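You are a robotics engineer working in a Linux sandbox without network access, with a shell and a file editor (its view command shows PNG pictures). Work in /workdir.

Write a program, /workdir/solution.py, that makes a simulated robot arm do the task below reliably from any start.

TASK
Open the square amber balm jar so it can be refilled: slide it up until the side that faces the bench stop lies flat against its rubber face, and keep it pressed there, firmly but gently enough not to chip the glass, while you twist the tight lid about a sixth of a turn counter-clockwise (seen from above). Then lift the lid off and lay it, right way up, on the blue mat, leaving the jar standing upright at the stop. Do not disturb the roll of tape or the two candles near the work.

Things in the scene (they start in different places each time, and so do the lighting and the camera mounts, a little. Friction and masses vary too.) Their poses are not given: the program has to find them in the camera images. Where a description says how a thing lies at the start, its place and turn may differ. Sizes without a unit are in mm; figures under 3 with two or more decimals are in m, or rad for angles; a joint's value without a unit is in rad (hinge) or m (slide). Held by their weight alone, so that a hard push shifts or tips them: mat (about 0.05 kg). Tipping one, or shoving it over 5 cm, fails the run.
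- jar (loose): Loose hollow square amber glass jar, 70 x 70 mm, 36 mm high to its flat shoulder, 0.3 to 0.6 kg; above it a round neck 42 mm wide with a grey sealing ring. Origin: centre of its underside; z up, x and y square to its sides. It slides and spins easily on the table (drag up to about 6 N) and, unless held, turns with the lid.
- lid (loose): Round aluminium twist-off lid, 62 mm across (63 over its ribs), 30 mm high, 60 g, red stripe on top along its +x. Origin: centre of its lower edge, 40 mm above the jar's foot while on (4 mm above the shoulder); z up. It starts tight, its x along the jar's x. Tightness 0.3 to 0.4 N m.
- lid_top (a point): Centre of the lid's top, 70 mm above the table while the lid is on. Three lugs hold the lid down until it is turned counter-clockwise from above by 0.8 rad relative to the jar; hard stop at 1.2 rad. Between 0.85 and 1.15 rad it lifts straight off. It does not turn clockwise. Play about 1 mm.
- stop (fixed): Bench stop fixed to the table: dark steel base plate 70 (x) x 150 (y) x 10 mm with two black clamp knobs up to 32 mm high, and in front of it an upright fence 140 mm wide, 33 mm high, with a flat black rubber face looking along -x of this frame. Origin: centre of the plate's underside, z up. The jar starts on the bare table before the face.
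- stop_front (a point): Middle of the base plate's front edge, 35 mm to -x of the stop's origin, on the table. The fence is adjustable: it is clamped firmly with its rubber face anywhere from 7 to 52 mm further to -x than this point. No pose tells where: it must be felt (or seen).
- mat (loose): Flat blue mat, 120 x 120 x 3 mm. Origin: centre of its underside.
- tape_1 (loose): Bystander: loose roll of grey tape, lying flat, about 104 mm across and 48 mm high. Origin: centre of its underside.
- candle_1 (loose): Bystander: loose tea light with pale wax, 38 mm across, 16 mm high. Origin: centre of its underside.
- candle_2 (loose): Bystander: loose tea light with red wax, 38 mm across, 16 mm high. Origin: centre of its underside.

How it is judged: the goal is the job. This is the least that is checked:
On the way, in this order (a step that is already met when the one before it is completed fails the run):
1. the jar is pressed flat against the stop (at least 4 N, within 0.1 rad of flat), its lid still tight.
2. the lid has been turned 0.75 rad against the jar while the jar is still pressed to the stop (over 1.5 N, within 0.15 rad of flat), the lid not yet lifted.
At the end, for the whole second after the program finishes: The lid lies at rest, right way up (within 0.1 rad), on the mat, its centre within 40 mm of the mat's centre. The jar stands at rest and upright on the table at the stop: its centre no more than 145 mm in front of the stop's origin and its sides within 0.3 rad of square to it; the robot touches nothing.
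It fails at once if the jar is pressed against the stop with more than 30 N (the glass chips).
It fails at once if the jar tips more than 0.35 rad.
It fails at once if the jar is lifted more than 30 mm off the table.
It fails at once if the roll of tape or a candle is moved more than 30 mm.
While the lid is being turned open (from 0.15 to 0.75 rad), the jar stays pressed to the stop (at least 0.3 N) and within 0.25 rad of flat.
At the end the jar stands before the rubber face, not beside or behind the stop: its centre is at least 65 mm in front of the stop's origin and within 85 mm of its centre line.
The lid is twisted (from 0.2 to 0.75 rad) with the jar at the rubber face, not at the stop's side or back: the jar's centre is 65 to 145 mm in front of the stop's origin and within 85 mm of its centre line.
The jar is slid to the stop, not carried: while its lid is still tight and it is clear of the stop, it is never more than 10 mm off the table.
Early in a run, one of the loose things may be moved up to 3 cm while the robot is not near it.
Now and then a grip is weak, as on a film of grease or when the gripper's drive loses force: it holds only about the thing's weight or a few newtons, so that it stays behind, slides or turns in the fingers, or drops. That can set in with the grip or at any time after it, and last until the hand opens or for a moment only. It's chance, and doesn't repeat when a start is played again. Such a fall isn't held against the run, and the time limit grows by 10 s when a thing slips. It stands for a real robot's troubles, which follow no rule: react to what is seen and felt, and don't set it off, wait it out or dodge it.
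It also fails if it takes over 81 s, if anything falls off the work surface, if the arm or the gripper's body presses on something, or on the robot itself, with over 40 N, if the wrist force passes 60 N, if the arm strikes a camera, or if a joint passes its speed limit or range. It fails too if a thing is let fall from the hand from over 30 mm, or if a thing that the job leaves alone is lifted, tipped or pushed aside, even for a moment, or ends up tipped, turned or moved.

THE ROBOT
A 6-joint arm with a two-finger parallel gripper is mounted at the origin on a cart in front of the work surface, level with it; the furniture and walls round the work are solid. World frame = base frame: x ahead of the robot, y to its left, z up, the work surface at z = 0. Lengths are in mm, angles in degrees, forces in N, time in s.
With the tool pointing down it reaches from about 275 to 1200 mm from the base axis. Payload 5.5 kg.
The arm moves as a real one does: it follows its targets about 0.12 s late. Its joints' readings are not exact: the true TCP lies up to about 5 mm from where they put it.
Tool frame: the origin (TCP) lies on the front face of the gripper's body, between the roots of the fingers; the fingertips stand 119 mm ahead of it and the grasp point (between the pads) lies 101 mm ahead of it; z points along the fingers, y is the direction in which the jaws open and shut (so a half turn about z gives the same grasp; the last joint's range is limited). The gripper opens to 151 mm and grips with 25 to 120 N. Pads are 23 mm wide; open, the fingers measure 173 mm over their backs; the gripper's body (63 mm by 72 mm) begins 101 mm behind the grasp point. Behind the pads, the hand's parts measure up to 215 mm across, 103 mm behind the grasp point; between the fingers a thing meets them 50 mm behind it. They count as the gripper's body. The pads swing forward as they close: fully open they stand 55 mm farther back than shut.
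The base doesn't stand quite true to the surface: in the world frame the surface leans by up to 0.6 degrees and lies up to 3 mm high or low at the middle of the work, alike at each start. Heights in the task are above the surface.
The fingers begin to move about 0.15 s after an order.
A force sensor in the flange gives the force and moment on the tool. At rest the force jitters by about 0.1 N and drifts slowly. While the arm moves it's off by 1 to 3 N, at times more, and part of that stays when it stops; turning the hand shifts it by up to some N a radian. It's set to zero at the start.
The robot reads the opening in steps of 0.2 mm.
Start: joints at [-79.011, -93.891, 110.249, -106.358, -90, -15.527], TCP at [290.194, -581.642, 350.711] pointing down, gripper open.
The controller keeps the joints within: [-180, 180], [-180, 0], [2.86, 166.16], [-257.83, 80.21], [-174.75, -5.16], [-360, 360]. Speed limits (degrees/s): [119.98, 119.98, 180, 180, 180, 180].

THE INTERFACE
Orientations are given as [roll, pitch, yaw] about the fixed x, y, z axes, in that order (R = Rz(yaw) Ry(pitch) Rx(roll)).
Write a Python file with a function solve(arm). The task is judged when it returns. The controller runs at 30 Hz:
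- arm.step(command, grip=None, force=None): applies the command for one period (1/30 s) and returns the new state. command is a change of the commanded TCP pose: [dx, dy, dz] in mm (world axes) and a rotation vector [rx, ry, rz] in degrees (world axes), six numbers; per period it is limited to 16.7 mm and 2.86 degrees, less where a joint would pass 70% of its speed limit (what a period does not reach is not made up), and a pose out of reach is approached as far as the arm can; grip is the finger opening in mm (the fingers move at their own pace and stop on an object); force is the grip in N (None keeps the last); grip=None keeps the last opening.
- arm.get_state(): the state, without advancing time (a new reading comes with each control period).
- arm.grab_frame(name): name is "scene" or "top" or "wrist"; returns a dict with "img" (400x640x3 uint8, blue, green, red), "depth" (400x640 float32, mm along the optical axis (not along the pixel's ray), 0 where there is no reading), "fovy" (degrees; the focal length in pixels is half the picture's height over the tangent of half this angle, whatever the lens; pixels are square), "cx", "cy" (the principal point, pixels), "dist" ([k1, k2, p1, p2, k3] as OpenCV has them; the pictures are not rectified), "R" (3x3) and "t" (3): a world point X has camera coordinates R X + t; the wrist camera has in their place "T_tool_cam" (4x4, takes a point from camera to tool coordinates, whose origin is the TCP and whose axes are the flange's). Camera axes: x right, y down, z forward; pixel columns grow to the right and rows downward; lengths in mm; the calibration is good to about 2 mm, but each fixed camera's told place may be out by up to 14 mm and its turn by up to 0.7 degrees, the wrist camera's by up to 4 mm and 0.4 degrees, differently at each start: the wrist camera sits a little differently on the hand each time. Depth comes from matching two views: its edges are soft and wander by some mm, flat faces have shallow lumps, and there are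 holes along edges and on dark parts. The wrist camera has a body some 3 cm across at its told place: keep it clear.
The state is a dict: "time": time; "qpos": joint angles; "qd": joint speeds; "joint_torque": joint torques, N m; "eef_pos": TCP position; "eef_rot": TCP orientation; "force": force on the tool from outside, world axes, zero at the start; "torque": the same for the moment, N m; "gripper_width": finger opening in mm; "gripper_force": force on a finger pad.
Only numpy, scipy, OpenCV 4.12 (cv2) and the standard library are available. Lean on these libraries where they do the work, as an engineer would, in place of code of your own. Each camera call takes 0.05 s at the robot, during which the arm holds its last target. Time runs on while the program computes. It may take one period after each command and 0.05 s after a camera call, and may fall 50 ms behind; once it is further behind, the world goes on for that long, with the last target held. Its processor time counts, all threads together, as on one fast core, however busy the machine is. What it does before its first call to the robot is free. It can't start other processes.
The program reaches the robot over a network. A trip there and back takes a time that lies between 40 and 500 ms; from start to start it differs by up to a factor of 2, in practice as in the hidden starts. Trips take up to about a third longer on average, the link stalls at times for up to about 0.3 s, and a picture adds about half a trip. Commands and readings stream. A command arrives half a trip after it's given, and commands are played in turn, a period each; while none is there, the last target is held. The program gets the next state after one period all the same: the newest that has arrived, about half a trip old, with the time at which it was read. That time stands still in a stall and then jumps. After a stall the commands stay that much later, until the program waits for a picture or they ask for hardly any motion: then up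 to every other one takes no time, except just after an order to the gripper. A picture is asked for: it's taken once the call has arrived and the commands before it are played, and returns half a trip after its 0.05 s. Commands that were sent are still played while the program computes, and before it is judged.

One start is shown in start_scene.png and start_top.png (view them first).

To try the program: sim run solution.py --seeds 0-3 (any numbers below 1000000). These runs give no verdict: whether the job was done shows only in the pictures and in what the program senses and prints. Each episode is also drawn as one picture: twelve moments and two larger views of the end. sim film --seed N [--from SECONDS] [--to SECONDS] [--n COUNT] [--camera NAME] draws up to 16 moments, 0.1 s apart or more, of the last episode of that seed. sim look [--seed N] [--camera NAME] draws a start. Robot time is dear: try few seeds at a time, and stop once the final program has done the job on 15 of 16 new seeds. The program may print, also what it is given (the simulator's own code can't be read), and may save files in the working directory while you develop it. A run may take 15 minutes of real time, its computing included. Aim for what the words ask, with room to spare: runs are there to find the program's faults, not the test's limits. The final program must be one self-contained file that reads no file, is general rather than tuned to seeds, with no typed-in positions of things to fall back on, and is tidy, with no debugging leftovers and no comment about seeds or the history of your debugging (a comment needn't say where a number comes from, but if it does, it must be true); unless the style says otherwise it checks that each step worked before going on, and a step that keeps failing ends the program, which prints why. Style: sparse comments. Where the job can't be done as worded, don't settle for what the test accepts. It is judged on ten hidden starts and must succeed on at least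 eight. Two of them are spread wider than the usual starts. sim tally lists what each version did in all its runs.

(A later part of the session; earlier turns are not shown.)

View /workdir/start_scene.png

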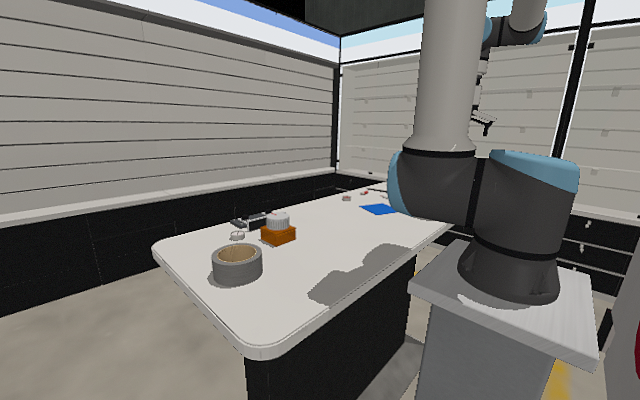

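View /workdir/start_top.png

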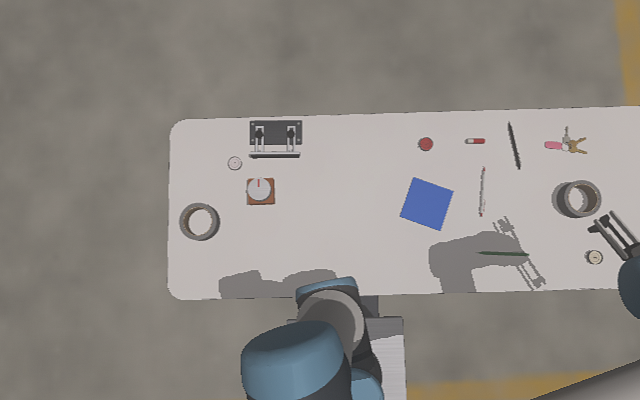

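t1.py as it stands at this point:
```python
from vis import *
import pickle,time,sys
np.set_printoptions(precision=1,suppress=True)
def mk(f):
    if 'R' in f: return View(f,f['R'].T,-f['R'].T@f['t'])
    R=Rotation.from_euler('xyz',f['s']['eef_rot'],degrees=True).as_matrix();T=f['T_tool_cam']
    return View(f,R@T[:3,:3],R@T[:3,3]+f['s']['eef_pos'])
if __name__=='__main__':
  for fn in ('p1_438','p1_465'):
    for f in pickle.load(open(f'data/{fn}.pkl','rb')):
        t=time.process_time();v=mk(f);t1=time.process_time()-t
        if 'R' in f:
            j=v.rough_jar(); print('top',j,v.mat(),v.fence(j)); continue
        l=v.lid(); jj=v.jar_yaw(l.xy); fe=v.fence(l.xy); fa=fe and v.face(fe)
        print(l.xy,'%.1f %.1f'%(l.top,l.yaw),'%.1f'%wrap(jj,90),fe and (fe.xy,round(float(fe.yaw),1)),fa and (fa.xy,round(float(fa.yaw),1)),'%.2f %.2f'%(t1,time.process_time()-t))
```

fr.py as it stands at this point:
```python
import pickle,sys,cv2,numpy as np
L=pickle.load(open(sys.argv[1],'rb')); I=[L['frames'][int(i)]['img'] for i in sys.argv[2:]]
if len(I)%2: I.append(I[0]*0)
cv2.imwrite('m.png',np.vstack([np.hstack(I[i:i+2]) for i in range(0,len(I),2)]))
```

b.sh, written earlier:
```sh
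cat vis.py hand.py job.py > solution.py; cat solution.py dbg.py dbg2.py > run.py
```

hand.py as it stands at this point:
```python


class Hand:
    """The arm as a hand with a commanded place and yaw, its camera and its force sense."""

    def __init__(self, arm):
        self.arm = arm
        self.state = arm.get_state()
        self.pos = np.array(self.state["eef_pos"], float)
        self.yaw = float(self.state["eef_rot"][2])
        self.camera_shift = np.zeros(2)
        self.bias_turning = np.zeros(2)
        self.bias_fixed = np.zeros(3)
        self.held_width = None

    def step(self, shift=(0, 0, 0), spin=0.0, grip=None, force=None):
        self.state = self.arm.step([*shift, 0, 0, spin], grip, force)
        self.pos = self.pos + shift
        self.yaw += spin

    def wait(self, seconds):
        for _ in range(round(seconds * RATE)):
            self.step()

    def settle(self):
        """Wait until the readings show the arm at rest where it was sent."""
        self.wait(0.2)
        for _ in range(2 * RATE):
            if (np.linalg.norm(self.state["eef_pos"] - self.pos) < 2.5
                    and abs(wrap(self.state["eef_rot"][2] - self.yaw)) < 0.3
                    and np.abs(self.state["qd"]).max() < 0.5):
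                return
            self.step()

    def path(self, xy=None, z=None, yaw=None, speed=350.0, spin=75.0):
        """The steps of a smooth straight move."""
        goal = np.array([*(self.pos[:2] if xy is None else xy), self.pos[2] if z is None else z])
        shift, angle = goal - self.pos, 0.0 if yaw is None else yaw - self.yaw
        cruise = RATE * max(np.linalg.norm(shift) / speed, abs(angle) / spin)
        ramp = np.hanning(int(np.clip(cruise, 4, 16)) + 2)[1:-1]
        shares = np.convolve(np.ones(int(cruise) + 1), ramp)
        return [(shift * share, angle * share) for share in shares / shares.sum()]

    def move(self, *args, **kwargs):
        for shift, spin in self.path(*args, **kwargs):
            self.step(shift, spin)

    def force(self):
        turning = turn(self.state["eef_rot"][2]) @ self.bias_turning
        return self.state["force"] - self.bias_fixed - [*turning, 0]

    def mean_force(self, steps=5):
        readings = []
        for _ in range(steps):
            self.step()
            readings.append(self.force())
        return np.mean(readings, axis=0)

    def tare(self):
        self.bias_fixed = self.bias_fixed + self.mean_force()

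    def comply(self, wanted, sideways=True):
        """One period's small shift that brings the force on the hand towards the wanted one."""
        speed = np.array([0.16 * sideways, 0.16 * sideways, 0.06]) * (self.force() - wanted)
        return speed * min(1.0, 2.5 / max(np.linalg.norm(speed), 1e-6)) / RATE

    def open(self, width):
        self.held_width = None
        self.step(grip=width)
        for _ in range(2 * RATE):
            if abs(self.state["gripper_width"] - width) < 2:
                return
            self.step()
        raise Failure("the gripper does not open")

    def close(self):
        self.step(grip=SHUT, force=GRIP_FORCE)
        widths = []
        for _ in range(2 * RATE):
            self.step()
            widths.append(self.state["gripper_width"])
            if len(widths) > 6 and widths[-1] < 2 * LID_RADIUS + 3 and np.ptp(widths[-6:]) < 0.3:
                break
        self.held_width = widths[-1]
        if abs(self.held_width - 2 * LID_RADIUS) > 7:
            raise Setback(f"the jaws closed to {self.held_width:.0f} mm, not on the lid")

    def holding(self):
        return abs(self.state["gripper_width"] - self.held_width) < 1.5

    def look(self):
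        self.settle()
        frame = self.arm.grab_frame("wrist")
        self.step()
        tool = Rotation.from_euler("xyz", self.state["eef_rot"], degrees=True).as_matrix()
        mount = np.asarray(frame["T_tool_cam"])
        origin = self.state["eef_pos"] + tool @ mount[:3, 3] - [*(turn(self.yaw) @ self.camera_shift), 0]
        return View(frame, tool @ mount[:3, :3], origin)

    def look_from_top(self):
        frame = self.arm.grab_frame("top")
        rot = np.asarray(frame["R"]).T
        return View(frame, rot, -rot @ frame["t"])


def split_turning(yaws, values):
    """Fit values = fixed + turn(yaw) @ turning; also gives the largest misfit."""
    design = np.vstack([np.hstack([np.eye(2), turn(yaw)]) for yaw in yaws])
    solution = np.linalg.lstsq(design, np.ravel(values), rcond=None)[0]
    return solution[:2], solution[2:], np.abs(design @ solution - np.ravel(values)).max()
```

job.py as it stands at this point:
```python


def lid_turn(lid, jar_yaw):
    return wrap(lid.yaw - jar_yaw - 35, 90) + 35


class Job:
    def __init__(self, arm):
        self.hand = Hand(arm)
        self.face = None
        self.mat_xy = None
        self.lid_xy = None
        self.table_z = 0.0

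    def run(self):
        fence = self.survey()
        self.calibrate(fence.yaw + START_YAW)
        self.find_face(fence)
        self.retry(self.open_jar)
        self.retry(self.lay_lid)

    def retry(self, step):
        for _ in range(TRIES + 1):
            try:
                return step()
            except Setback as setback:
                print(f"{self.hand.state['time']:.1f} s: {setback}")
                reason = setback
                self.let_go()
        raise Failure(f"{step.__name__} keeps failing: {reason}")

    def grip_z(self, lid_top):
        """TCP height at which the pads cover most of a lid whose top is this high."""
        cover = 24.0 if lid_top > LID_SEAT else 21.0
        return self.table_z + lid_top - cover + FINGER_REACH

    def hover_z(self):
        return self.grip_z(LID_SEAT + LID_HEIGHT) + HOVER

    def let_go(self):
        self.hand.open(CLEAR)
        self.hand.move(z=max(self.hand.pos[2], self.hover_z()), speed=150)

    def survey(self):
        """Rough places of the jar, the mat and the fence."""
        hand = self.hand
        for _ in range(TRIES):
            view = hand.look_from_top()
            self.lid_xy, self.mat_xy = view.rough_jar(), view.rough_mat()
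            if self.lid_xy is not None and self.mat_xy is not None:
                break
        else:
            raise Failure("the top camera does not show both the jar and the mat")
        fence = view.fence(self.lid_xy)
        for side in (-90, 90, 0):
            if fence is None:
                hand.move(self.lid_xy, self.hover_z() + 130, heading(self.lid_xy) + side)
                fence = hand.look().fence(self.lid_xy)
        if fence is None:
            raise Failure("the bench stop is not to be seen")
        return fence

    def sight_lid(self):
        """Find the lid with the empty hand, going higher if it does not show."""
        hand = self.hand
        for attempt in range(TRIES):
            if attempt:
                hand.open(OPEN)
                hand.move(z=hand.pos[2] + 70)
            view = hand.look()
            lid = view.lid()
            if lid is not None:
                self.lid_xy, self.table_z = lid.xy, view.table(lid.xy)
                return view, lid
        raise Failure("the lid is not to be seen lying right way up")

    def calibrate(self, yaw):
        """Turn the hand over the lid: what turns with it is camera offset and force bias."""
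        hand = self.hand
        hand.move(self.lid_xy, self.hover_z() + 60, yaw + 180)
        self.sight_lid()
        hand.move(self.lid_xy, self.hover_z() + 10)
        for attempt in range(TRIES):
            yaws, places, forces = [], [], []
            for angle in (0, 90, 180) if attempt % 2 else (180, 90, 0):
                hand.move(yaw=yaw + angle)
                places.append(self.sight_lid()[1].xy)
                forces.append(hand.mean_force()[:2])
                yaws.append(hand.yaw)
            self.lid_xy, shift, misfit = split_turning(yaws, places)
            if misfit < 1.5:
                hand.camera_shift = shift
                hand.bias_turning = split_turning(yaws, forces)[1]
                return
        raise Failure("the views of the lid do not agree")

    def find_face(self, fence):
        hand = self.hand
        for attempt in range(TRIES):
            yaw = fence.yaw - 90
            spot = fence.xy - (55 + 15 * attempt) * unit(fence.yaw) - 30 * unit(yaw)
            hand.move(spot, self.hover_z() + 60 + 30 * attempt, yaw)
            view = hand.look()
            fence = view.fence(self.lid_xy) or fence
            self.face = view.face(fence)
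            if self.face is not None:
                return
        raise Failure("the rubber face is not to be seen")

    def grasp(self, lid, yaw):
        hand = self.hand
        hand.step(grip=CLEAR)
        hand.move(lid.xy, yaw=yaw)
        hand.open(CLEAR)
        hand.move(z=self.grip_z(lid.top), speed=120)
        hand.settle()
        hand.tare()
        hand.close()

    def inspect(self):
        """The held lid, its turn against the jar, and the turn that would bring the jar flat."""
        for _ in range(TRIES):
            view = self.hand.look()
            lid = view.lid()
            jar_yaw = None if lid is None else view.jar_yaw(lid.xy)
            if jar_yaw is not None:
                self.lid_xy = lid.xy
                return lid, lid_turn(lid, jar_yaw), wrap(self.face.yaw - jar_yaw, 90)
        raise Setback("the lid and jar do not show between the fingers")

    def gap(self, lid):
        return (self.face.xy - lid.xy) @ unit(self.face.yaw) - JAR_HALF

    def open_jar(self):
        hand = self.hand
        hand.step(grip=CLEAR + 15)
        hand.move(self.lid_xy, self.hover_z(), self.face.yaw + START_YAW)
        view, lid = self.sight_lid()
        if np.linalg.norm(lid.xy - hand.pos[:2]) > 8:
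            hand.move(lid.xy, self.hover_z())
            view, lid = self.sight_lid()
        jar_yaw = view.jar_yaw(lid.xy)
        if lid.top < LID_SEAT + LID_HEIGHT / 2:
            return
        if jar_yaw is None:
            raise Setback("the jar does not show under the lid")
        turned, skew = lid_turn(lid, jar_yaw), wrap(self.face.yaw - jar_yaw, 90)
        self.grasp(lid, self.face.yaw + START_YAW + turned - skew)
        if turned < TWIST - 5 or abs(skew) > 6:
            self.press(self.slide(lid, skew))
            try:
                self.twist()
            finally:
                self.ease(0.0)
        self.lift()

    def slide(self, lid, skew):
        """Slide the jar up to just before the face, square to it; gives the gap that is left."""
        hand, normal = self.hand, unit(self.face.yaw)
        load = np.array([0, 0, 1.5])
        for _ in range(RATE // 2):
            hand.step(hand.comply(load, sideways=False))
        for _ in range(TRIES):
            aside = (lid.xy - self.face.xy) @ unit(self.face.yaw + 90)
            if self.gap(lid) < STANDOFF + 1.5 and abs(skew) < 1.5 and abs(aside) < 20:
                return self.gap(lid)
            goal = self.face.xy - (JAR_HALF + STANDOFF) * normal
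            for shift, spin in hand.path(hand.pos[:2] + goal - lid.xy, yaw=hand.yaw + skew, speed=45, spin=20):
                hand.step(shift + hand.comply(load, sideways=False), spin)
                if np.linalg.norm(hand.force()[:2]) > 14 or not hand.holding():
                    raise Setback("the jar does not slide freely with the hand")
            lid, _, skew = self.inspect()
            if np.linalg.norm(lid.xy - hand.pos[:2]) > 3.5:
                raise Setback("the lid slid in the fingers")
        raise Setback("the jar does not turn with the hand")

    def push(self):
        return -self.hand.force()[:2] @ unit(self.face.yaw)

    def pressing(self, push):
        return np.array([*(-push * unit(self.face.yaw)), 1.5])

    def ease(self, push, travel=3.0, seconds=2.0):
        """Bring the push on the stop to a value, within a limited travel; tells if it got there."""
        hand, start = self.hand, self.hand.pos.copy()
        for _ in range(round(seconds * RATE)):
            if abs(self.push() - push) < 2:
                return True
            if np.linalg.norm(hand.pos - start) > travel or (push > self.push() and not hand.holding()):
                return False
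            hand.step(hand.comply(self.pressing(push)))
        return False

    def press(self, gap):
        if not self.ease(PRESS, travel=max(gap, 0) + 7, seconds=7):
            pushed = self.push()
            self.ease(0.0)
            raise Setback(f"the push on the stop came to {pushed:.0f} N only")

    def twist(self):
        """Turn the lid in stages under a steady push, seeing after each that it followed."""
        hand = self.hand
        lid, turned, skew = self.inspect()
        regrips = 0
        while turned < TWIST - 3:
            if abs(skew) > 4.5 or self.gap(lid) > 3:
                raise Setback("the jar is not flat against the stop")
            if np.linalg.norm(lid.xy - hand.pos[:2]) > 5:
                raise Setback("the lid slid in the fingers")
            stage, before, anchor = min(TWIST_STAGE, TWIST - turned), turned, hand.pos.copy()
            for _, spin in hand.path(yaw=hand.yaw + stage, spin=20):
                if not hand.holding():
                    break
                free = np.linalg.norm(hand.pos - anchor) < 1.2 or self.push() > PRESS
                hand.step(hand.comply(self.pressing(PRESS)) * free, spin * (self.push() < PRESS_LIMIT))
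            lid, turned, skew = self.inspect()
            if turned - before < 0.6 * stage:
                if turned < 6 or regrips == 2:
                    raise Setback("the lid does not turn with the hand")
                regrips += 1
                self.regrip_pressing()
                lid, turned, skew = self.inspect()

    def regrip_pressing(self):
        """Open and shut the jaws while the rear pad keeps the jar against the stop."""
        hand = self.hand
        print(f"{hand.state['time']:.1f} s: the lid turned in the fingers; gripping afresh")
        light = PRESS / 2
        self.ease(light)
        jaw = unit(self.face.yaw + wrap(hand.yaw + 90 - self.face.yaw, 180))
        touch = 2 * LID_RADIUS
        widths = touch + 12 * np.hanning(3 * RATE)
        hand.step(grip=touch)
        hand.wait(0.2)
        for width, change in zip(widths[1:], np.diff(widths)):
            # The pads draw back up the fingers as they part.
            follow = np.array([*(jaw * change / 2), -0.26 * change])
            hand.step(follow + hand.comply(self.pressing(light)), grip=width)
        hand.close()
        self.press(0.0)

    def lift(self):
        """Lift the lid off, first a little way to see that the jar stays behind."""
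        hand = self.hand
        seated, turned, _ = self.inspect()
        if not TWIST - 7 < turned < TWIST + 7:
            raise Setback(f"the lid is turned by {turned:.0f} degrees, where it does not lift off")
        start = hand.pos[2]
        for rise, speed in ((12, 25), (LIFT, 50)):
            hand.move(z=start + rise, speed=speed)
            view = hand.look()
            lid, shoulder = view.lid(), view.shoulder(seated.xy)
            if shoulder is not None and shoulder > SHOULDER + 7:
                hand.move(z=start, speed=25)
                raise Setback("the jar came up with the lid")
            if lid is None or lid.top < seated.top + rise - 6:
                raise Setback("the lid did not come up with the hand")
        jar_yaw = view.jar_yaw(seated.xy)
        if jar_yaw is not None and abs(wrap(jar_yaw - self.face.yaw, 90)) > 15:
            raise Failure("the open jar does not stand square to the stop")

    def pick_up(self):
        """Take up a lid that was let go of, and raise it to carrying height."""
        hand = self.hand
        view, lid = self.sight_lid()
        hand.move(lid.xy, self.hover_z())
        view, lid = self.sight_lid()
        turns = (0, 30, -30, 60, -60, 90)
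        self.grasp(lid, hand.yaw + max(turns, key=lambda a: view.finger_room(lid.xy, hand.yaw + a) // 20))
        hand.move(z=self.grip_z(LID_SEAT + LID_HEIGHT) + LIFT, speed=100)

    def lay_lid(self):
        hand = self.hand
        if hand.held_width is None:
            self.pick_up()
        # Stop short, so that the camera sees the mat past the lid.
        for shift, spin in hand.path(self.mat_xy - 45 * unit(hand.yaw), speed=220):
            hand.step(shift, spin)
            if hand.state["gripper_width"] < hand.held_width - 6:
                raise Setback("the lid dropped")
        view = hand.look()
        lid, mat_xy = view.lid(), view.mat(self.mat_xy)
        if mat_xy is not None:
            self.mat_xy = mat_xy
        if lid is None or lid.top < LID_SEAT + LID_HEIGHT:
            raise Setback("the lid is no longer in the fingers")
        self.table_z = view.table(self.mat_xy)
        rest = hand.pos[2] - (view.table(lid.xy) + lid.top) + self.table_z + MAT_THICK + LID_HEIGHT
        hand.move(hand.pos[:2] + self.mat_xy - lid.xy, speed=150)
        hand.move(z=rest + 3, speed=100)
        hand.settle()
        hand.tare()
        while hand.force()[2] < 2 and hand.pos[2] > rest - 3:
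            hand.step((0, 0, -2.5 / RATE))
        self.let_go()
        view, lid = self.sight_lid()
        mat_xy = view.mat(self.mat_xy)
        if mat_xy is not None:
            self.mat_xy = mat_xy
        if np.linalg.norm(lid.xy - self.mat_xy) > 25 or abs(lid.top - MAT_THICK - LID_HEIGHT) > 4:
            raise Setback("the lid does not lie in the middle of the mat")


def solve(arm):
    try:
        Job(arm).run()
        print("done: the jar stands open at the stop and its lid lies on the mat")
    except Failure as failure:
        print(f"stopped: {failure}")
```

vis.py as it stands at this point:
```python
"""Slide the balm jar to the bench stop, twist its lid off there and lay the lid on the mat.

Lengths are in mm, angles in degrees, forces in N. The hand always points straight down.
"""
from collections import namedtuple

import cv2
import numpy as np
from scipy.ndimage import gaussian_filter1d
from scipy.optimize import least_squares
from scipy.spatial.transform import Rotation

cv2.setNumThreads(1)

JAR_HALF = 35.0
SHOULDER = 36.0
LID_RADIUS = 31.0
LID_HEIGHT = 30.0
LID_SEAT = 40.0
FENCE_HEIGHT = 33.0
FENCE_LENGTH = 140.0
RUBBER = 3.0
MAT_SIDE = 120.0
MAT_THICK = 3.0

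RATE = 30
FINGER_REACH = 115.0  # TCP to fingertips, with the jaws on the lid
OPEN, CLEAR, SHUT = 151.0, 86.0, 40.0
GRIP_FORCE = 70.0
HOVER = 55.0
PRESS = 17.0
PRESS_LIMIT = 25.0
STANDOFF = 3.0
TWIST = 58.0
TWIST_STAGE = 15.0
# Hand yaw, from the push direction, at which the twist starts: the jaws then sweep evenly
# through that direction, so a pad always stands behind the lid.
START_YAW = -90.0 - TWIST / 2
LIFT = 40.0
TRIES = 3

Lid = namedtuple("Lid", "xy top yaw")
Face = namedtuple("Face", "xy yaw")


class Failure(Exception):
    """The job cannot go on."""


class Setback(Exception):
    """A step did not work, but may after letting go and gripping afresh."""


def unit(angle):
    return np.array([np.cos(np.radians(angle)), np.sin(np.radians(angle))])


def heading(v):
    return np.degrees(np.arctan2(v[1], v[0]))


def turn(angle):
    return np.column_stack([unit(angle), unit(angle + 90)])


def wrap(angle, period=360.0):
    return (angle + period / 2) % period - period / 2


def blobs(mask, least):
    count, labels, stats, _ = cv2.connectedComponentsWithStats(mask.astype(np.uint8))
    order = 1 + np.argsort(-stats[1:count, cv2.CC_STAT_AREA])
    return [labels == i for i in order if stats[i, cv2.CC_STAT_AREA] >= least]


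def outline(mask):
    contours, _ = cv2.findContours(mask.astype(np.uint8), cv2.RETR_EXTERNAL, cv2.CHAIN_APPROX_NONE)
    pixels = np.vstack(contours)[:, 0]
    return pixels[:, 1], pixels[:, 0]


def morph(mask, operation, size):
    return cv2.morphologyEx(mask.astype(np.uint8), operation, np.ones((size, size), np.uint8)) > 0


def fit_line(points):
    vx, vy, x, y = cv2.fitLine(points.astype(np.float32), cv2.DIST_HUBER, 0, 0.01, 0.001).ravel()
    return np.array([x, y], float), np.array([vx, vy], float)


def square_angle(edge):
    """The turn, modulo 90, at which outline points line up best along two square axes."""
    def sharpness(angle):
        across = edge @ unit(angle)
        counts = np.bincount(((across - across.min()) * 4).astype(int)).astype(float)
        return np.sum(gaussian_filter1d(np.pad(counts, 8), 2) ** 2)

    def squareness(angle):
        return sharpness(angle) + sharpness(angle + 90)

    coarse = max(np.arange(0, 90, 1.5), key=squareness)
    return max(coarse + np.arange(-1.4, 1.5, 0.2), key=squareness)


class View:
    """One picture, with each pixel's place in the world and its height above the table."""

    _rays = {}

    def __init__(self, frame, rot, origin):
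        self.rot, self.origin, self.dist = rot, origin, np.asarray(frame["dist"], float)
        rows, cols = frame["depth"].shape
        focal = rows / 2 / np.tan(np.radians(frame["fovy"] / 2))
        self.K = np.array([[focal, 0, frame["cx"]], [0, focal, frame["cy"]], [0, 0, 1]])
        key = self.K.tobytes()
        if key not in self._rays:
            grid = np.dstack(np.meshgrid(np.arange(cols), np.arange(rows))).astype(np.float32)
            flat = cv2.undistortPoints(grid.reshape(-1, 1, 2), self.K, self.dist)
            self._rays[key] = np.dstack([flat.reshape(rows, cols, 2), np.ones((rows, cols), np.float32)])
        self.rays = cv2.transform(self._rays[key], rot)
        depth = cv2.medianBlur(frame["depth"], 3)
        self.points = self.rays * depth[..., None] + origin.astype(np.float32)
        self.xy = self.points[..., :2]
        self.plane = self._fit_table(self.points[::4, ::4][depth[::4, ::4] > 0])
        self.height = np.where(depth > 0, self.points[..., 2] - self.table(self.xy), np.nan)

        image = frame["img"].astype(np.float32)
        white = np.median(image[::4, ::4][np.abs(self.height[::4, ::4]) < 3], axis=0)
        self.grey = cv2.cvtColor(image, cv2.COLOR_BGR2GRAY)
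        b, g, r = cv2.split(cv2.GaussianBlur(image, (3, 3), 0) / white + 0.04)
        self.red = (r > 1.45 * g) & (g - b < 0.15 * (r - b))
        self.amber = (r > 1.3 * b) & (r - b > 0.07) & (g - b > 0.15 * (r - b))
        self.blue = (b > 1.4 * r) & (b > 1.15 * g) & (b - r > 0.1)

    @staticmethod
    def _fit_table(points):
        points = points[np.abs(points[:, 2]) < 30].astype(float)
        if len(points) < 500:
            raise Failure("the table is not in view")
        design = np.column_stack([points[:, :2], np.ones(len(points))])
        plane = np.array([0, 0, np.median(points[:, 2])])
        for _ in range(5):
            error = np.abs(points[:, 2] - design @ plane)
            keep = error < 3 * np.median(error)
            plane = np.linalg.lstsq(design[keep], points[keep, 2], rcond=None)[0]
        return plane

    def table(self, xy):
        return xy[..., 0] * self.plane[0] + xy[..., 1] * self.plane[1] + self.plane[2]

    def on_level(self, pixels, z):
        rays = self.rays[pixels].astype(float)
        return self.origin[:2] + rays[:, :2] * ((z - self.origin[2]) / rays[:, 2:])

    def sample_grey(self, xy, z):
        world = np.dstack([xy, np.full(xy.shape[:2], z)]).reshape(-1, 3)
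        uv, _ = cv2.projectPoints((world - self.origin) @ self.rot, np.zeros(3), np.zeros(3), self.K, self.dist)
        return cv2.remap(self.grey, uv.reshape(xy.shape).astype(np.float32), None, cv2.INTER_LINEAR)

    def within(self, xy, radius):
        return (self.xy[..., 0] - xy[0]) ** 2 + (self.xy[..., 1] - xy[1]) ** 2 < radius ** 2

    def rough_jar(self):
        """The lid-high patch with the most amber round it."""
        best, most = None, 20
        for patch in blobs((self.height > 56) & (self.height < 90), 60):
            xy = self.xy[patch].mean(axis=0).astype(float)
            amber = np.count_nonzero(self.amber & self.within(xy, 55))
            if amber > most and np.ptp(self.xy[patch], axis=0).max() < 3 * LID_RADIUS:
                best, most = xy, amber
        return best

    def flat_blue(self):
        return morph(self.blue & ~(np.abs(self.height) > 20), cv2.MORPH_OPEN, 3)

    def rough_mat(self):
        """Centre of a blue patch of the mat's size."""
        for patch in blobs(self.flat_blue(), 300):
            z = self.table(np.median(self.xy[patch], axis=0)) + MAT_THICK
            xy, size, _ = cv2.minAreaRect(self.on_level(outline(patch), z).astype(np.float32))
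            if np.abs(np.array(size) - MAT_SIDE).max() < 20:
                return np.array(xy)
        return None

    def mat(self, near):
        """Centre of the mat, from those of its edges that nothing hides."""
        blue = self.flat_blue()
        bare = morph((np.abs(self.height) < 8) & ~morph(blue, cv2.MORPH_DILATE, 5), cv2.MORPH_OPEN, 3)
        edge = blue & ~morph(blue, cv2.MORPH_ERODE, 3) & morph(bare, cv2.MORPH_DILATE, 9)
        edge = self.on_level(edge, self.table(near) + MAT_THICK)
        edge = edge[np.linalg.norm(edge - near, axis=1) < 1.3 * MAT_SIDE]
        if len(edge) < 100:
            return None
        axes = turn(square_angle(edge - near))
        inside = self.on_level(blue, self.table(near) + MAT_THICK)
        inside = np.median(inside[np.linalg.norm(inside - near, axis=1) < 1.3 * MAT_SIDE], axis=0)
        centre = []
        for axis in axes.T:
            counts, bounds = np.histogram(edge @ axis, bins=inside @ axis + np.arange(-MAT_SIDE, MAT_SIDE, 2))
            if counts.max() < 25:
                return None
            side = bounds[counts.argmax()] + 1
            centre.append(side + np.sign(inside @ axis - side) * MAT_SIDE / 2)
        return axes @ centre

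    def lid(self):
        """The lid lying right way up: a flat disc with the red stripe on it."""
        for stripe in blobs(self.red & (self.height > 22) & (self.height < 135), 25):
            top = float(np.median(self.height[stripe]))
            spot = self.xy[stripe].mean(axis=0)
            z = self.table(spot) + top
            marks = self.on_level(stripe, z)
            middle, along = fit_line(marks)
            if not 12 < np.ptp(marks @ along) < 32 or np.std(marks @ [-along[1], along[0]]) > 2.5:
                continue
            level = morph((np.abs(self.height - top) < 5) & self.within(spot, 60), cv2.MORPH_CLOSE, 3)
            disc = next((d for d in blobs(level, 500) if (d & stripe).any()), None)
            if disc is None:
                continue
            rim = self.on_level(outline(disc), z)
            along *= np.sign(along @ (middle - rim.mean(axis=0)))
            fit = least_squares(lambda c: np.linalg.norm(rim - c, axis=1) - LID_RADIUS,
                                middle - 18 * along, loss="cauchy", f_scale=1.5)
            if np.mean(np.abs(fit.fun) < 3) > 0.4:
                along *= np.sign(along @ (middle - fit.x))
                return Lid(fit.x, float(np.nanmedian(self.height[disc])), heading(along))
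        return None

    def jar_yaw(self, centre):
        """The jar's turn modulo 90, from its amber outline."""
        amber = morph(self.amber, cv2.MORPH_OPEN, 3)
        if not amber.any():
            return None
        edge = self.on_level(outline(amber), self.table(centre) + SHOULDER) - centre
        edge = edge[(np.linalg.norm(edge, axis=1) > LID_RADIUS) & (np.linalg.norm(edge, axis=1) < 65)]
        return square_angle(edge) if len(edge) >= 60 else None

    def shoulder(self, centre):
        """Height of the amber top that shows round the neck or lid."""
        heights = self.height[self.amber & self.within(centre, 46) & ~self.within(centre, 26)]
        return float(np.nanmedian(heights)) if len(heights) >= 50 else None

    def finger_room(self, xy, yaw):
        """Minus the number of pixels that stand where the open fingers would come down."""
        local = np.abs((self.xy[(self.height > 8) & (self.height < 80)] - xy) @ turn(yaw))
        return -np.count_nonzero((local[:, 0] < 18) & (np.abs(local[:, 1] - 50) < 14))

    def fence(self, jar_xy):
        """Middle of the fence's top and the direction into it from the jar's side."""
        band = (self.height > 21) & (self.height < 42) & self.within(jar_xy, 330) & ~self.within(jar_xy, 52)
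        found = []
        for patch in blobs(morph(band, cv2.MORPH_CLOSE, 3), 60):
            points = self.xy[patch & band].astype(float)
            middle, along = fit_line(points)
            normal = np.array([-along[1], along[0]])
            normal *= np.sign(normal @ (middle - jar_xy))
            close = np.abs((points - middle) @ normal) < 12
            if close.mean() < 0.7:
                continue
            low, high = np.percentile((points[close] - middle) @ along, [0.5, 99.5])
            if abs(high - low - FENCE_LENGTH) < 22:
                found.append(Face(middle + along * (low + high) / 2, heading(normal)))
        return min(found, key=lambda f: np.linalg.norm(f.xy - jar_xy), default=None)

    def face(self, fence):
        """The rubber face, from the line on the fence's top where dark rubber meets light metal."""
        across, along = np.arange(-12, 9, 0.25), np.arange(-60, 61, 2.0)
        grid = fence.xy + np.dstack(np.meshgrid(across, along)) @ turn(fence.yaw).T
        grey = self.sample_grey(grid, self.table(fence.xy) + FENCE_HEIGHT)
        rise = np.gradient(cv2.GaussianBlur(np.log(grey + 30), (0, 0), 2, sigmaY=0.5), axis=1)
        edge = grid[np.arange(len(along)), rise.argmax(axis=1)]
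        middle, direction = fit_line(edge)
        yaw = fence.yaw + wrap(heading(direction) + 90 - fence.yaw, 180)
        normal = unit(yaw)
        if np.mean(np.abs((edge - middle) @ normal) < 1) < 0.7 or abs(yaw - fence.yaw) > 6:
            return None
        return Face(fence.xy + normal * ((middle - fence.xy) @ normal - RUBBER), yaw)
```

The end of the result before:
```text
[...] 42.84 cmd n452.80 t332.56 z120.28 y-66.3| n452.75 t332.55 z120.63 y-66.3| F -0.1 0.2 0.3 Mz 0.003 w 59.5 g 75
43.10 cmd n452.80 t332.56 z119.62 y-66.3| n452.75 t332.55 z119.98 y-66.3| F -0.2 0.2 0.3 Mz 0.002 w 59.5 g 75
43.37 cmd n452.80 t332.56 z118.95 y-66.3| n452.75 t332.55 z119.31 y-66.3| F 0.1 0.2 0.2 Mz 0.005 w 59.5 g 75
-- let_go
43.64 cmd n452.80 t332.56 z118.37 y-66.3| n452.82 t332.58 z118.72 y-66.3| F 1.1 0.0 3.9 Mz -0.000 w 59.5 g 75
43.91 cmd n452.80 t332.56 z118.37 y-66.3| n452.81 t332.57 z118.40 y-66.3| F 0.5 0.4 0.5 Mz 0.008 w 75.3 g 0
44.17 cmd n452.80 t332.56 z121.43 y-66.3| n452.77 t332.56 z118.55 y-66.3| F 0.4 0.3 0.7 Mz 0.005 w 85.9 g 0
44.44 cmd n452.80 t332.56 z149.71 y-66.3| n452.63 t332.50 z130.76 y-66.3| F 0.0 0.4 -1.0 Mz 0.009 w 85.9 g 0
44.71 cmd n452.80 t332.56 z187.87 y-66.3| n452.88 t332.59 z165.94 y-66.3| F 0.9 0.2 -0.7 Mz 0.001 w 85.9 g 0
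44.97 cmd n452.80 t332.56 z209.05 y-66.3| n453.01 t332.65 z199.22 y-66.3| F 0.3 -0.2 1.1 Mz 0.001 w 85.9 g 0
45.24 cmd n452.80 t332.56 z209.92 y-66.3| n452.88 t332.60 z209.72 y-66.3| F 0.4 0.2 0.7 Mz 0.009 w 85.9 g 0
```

```bash
cd /workdir; cat > t3.py <<'E'
from t1 import *
L=pickle.load(open(sys.argv[1],'rb'))
for i,f in enumerate(L['frames']):
    if 'R' in f: continue
    f['s']=L['steps'][f['i']][1]
    v=mk(f); l=v.lid()
    print(i,'%.1f'%f['s']['time'],f['s']['eef_pos'],'%.1f'%f['s']['eef_rot'][2],l and (l.xy,'%.1f %.1f'%(l.top,l.yaw),'%.1f'%(wrap(v.jar_yaw(l.xy) or np.nan,90)),v.shoulder(l.xy)))
E
python3 t3.py data/r_59140.pkl;  python3 fr.py data/r_59140.pkl 6 7 8 9 16 17
```

View /workdir/m.png

```text
1 2.9 [409.6  44.1 276. ] 54.1 (array([420.6,  35.9]), '70.1 -17.2', '-17.6', 35.992310129289066)
2 3.7 [420.6  35.9 219.9] 54.1 (array([420.8,  35.8]), '70.2 -17.2', '-17.6', 35.78223922714278)
3 6.0 [420.7  35.9 219.9] -35.9 (array([419.6,  33.8]), '70.2 -17.7', '-17.6', 35.80088153920975)
4 8.3 [420.7  35.9 219.9] -125.9 (array([417.3,  34.8]), '70.2 -16.9', '-17.8', 35.79627347947564)
5 9.7 [478.5  56.9 270.1] -96.9 (array([418.6,  33.5]), '70.1 -17.3', '-17.2', 36.04894314944905)
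6 10.8 [419.1  35.4 210.1] -123.4 (array([417.7,  34.4]), '70.2 -17.9', '-17.6', 35.81952228244684)
7 15.5 [419.3  35.  210.1] -123.4 (array([418.2,  33.9]), '70.2 -11.9', '-13.1', 35.7445543548672)
8 20.6 [494.1  13.9 155.3] -122.2 (array([493.7,  12.3]), '70.5 -2.9', '-2.8', 35.89181372574028)
9 21.3 [493.1  14.9 155.4] -123.9 (array([492.4,  13.3]), '70.6 -4.5', '-3.4', 35.87401847964974)
10 25.8 [497.8  14.1 155.3] -123.9 (array([497. ,  12.5]), '70.4 -4.5', '-4.7', 36.089443860869665)
11 27.4 [498.   14.4 155.6] -108.9 (array([497.1,  12.9]), '70.7 10.4', '-4.5', 36.36674493324705)
12 29.0 [498.1  14.5 155.9] -93.9 (array([498.2,  12.9]), '71.0 25.4', '-4.7', 36.362411128309205)
13 30.6 [498.1  14.5 156.1] -78.9 (array([498.2,  13. ]), '71.3 40.5', '-4.9', 36.36183263925854)
14 32.1 [498.2  14.3 156.5] -66.3 (array([498.8,  12.9]), '71.6 52.9', '-4.7', 36.31774874176959)
15 34.5 [497.1  14.1 156.9] -66.3 (array([498. ,  12.6]), '72.1 53.0', '-4.9', 36.28825131226982)
16 35.8 [497.1  14.1 168.9] -66.3 (array([497.9,  12.7]), '84.1 53.0', '-4.9', 36.31507796222671)
17 37.2 [497.4  14.  197.2] -66.3 (array([498.3,  12.3]), '112.5 53.0', '-4.9', 35.9673919222903)
18 39.7 [456.3 374.6 197.2] -66.3 (array([457., 373.]), '112.0 53.0', 'nan', None)
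19 45.5 [477.2 296.5 209.9] -66.3 (array([476.8, 294.5]), '33.1 52.8', 'nan', None)
```

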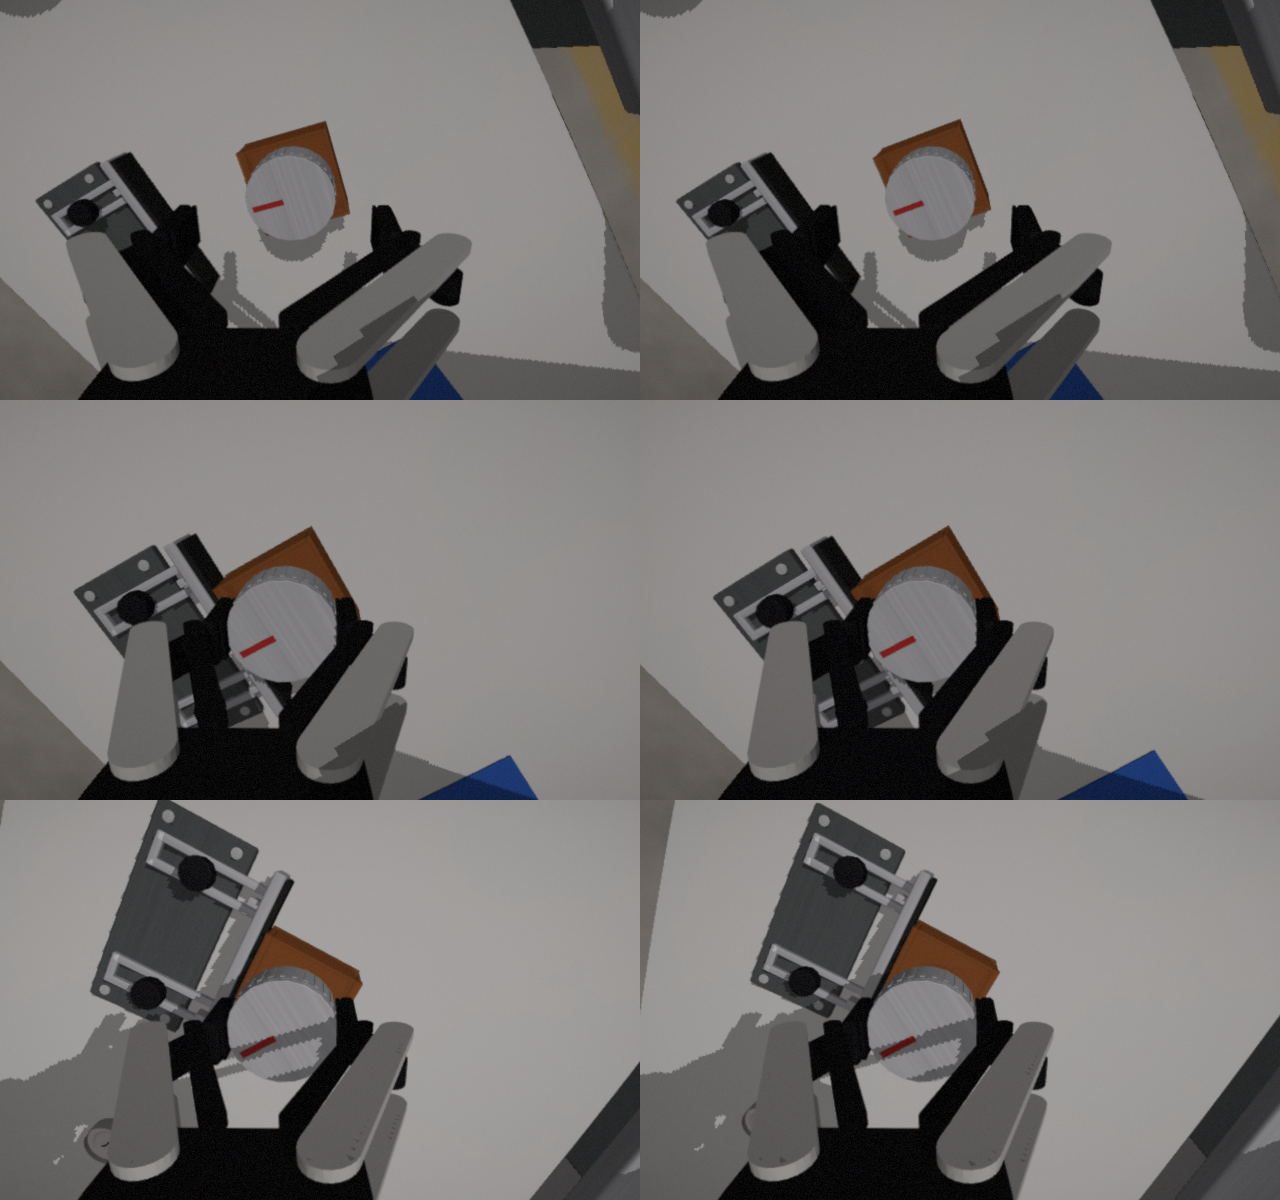

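```bash
cd /workdir; python3 - <<'E'
s=open('hand.py').read()
s=s.replace('''        return abs(self.state["gripper_width"] - self.held_width) < 1.5
''','''        firm = self.state["gripper_force"] > GRIP_FORCE / 3
        return firm and abs(self.state["gripper_width"] - self.held_width) < 1.5

    def empty(self):
        return self.state["gripper_width"] < 2 * LID_RADIUS - 9

    def touch_down(self, lowest):
        """Creep down until something is felt, or to the lowest height."""
        self.settle()
        self.tare()
        while self.force()[2] < 2 and self.pos[2] > lowest:
            self.step((0, 0, -3.0 / RATE))
''')
s=s.replace('''        self.held_width = widths[-1]
        if abs(self.held_width - 2 * LID_RADIUS) > 7:
            raise Setback(f"the jaws closed to {self.held_width:.0f} mm, not on the lid")
''','''        self.held_width = widths[-1]
        if abs(self.held_width - 2 * LID_RADIUS) > 7:
            raise Setback(f"the jaws closed to {self.held_width:.0f} mm, not on the lid")
        if not self.holding():
            raise Setback("the grip is weak")
''')
open('hand.py','w').write(s)

s=open('job.py').read()
def rep(a,b,new):
    global s
    i=s.index(a); j=s.index(b,i); s=s[:i]+new+s[j:]
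rep("    def sight_lid","    def calibrate",'''    def sight_lid(self):
        """Find the lid with the empty hand, widening the view if it does not show."""
        hand = self.hand
        xy, z, yaw = hand.pos[:2].copy(), hand.pos[2], hand.yaw
        back = (xy + self.lid_xy) / 2
        for pose in (None, (xy, z + 70, yaw), (back, z + 140, yaw), (back, z + 140, yaw - np.copysign(180, yaw))):
            if pose:
                hand.step(grip=OPEN)
                hand.move(*pose)
            view = hand.look()
            lid = view.lid()
            if lid is not None:
                self.lid_xy, self.table_z = lid.xy, view.table(lid.xy)
                return view, lid
        raise Failure("the lid is not to be seen lying right way up")

    def hover_over_lid(self, yaw):
        for _ in range(TRIES):
            self.hand.step(grip=CLEAR + 15)
            self.hand.move(self.lid_xy, self.hover_z(), yaw)
            view, lid = self.sight_lid()
            if np.linalg.norm(self.hand.pos - [*lid.xy, self.hover_z()]) < 10:
                break
        return view, lid

''')
rep("    def open_jar","        if turned < TWIST - 5",'''    def open_jar(self):
        view, lid = self.hover_over_lid(self.face.yaw + START_YAW)
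        if self.lid_freed and abs(lid.top - LID_SEAT - LID_HEIGHT) > 5:
            return
        jar_yaw = view.jar_yaw(lid.xy)
        if jar_yaw is None:
            raise Setback("the jar does not show under the lid")
        turned, skew = lid_turn(lid, jar_yaw), wrap(self.face.yaw - jar_yaw, 90)
        self.grasp(lid, self.face.yaw + START_YAW + turned - skew)
''')
s=s.replace('''            self.press(self.slide(lid, skew))
            try:
                self.twist()''','''            gap = self.slide(lid, skew)
            try:
                self.press(gap)
                self.twist()''')
s=s.replace("        self.table_z = 0.0\n","        self.table_z = 0.0\n        self.lid_freed = False\n")
s=s.replace('''                if np.linalg.norm(hand.force()[:2]) > 14 or not hand.holding():
                    raise Setback("the jar does not slide freely with the hand")
''','''                if not hand.holding():
                    raise Setback("the grip went weak")
                if np.linalg.norm(hand.force()[:2]) > 14:
                    raise Setback("the jar does not slide freely")
''')
rep("    def pressing","    def ease",'''    def pressing(self, push):
        """The force on the hand for a push; the part that bears down keeps the jar from tipping."""
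        return np.array([*(-push * unit(self.face.yaw)), 1.0 + 0.28 * push])

''')
rep("    def press(self","    def pick_up",'''    def press(self, gap):
        if not self.ease(PRESS, travel=max(gap, 0) + 7, seconds=7):
            raise Setback(f"the push on the stop came to {self.push():.0f} N only")

    def twist(self):
        """Turn the lid in stages under a steady push, seeing after each that it followed."""
        hand = self.hand
        lid, turned, skew = self.inspect()
        regrips = 0
        for _ in range(10):
            if turned > TWIST - 3:
                return
            if abs(skew) > 4.5 or self.gap(lid) > 3:
                raise Setback("the jar is not flat against the stop")
            if np.linalg.norm(lid.xy - hand.pos[:2]) > 6:
                raise Setback("the lid slid in the fingers")
            lag, anchor = hand.yaw - turned, hand.pos.copy()
            for _, spin in hand.path(yaw=hand.yaw + min(TWIST_STAGE, TWIST - turned), spin=20):
                if not hand.holding():
                    break
                free = np.linalg.norm(hand.pos - anchor) < 1.2 or self.push() > PRESS
                hand.step(hand.comply(self.pressing(PRESS)) * free, spin * (self.push() < PRESS_LIMIT))
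            lid, turned, skew = self.inspect()
            if turned < TWIST - 3 and (hand.yaw - turned > lag + 4 or not hand.holding()):
                if turned < 6 or regrips == 2:
                    raise Setback("the lid does not turn with the hand")
                regrips += 1
                self.regrip_pressing()
                lid, turned, skew = self.inspect()
        raise Setback("the lid does not turn far enough")

    def regrip_pressing(self):
        """Part and shut the jaws while the rear pad keeps the jar against the stop."""
        hand, normal = self.hand, unit(self.face.yaw)
        print(f"{hand.state['time']:.1f} s: the grip slipped in the twist; gripping afresh under pressure")
        light, touch = PRESS / 2, 2 * LID_RADIUS
        # Going no deeper than the full push took keeps the force safe should the jaws snap back.
        deepest = hand.pos[:2] @ normal
        self.ease(light)
        jaw = unit(self.face.yaw + wrap(hand.yaw + 90 - self.face.yaw, 180))
        widths = touch + 12 * np.hanning(2.5 * RATE)
        hand.step(grip=touch)
        for width, change in zip(widths[1:], np.diff(widths)):
            # The pads draw back up as they part.
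            follow = np.array([*(jaw * change / 2), -0.26 * change])
            deepest += follow[:2] @ normal
            give = hand.comply(self.pressing(light))
            free = (hand.pos + follow)[:2] @ normal < deepest or self.push() > light
            hand.step(follow + give * free, grip=width)
        hand.close()
        self.press(0.0)

    def lift(self):
        """Lift the lid off, first a little way to see that the jar stays behind."""
        hand = self.hand
        seated, turned, skew = self.inspect()
        if abs(turned - TWIST) > 7 or abs(skew) > 12:
            raise Setback(f"the lid is turned by {turned:.0f} degrees and the jar is {-skew:.0f} off square")
        if not hand.holding():
            raise Setback("the grip went weak")
        self.lid_freed = True
        start = hand.pos[2]
        for rise, speed in ((12, 25), (LIFT, 50)):
            hand.move(z=start + rise, speed=speed)
            view = hand.look()
            lid, shoulder = view.lid(), view.shoulder(seated.xy)
            if hand.empty():
                raise Setback("the lid did not come up with the hand")
            risen = rise if lid is None else lid.top - seated.top
            jar_rose = shoulder is not None and shoulder > SHOULDER + 7
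            if jar_rose or risen < rise - 5 or not hand.holding():
                hand.move(z=hand.pos[2] - max(risen - 6, 0), speed=40)
                raise Setback("the jar came up with the lid" if jar_rose else "the lid slipped as it was lifted")
        jar_yaw = view.jar_yaw(seated.xy)
        if jar_yaw is not None and abs(wrap(jar_yaw - self.face.yaw, 90)) > 15:
            raise Failure("the open jar does not stand square to the stop")

''')
rep("    def pick_up","def solve",'''    def pick_up(self):
        """Take up a lid that was lost or mislaid, and raise it to carrying height."""
        hand = self.hand
        self.sight_lid()
        view, lid = self.hover_over_lid(hand.yaw)
        turns = (0, 30, -30, 60, -60, 90)
        self.grasp(lid, hand.yaw + min(turns, key=lambda a: view.finger_clutter(lid.xy, hand.yaw + a) // 20))
        hand.move(z=self.grip_z(LID_SEAT + LID_HEIGHT) + LIFT, speed=80)

    def sight_mat(self, view):
        mat_xy = view.mat(self.mat_xy)
        if mat_xy is not None:
            self.mat_xy = mat_xy
        self.table_z = view.table(self.mat_xy)

    def carried_lid(self, view):
        """The held lid's offset from the hand, the TCP height that sets it on the mat, and the doubt in that."""
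        hand, lid = self.hand, view.lid()
        if hand.empty() or (lid is not None and np.linalg.norm(lid.xy - hand.pos[:2]) > LID_RADIUS):
            raise Setback("the lid dropped")
        if lid is None:
            return np.zeros(2), self.grip_z(MAT_THICK + LID_HEIGHT), 18.0
        fall = view.table(lid.xy) + lid.top - (self.table_z + MAT_THICK + LID_HEIGHT)
        return lid.xy - hand.pos[:2], hand.pos[2] - fall, 2.5

    def lay_lid(self):
        hand = self.hand
        if hand.held_width is None:
            self.pick_up()
        # Stop short, so that the camera sees the mat past the lid.
        for shift, spin in hand.path(self.mat_xy - 45 * unit(hand.yaw), speed=200):
            hand.step(shift, spin)
            if hand.empty():
                raise Setback("the lid dropped")
        view = hand.look()
        self.sight_mat(view)
        offset, rest, _ = self.carried_lid(view)
        hand.move(self.mat_xy - offset, speed=150)
        hand.move(z=rest + 25, speed=120)
        _, rest, doubt = self.carried_lid(hand.look())
        hand.move(z=rest + doubt, speed=50)
        hand.touch_down(rest - 3)
        self.let_go()
        view, lid = self.sight_lid()
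        self.sight_mat(view)
        if np.linalg.norm(lid.xy - self.mat_xy) > 25 or abs(lid.top - MAT_THICK - LID_HEIGHT) > 4:
            raise Setback("the lid does not lie in the middle of the mat")


''')
s=s.replace("np.hanning(2.5 * RATE)","np.hanning(round(2.5 * RATE))")
open('job.py','w').write(s)
s=open('vis.py').read()
s=s.replace("finger_room","finger_clutter").replace("Minus the number of pixels that","How many pixels").replace("return -np.count_nonzero((local","return np.count_nonzero((local")
open('vis.py','w').write(s)
E
cat > fault.py <<'E'

# development only: emulate a slack grip at a chosen moment by overriding the finger order
_F=dict(on=False,done=False,cmd=151)
_st=_Arm.step
def _step(s,c,g=None,f=None):
    H=_LOG.get('hand')
    if g is not None:
        _F['cmd']=g
        if _F['on'] and g>66: _F['on']=False
    names=[m[1] for m in _LOG['marks']]
    if not _F['done'] and H and TRIG(H,names):
        _F['on']=_F['done']=True; print('  FAULT',H.state['time'])
    if _F['on']: g=SLACK
    return _st(s,c,g,f)
_Arm.step=_step
E
sh b.sh
(cat run.py fault.py; echo "SLACK=62.0
TRIG=lambda H,n:'twist' in n and n[n.index('twist'):].count('inspect')>=2 and len(_LOG['steps'])-_LOG['marks'][-1][0]>25") > f1.py
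(cat run.py fault.py; echo "SLACK=63.5
TRIG=lambda H,n:'lay_lid' in n and len(_LOG['steps'])-_LOG['marks'][-1][0]>22") > f2.py
sim run f1.py --seeds 118; sim run f2.py --seeds 109
```

```text
seed 118: ran (47.17 s, 0.14 s of it while the program computed)
  peaks (forces smoothed over 0.04 s; joint_speed as a share of its limit): {'wrist_N': 28.21, 'joint_speed': 0.44}
  printed:
      9.2 calib [-0.2  1.1] [-0.1  0.5]
      16.8 insp off [-0.1 -0.8] gap 3.0 turned 0.1 skew -0.0 push 1.5 Fz -1.1 w 59.5
      20.2 insp off [-1.1 -1. ] gap -0.5 turned -0.6 skew 0.1 push 15.1 Fz 10.1 w 59.5
      21.8 insp off [-1.2 -0.3] gap -0.7 turned 14.0 skew -0.2 push 16.1 Fz 9.1 w 59.5
      FAULT 22.8167
      23.1 insp off [-1.5 -1.1] gap -0.6 turned 23.7 skew -1.2 push 13.6 Fz 4.3 w 62.1
    23.6 s: the grip slipped in the twist; gripping afresh under pressure
      28.2 insp off [-1.5 -2. ] gap -0.8 turned 23.1 skew -0.2 push 15.0 Fz 8.7 w 59.9
      29.8 insp off [-1.1 -2. ] gap -1.2 turned 38.5 skew -0.2 push 17.4 Fz 8.8 w 59.9
      31.4 insp off [-0.8 -1.7] gap -1.4 turned 53.6 skew 0.1 push 18.1 Fz 8.2 w 59.9
      32.2 insp off [-0.7 -2. ] gap -1.4 turned 58.5 skew 0.3 push 18.5 Fz 8.2 w 59.9
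      34.7 insp off [ 0.5 -2.4] gap -0.3 turned 58.7 skew 0.3 push 3.1 Fz -1.8 w 59.7
      mat [-12.1   2.4]
      mat [ 0.  -0.8]
      45.8 laid: off mat [-1.2  1.2]
    done: the jar stands open at the stop and its lid lies on the mat
    /workdir/data/r_32178.pkl
seed 118 drawn, picture: /workdir/pics/film_7_118.png
1 run
seed 109: ran (64.5 s, 0.19 s of it while the program computed)
  peaks (forces smoothed over 0.04 s; joint_speed as a share of its limit): {'wrist_N': 20.82, 'joint_speed': 0.4}
  printed:
      8.3 calib [ 1.8 -4.5] [-1.  -1.6]
      15.6 insp off [ 0.8 -0.6] gap 2.1 turned 0.7 skew 0.3 push 1.3 Fz -0.5 w 59.2
      19.6 insp off [-0.5  0. ] gap -1.7 turned -0.0 skew 0.1 push 15.1 Fz 9.9 w 59.2
      21.2 insp off [-0.7  0.1] gap -1.7 turned 14.4 skew -0.1 push 16.1 Fz 8.6 w 59.2
      22.8 insp off [-0.8  0.4] gap -1.7 turned 29.7 skew 0.3 push 16.5 Fz 7.8 w 59.2
      24.4 insp off [-1.1  0.7] gap -1.5 turned 44.6 skew 0.1 push 16.6 Fz 7.1 w 59.2
      26.0 insp off [-1.1  0.6] gap -1.5 turned 58.0 skew 0.1 push 16.8 Fz 6.6 w 59.2
      28.3 insp off [0.4 0.3] gap -0.7 turned 58.4 skew 0.3 push 2.3 Fz -1.6 w 59.2
      FAULT 32.2
      mat [-6.9 13.4]
      mat [-3.1 -2.3]
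    48.4 s: the lid does not lie in the middle of the mat
      mat [1.9 2.1]
      mat [-0.6 -0.1]
      63.0 laid: off mat [-0.4  0.1]
    done: the jar stands open at the stop and its lid lies on the mat
    /workdir/data/r_20049.pkl
seed 109 drawn, picture: /workdir/pics/film_8_109.png
1 run
```

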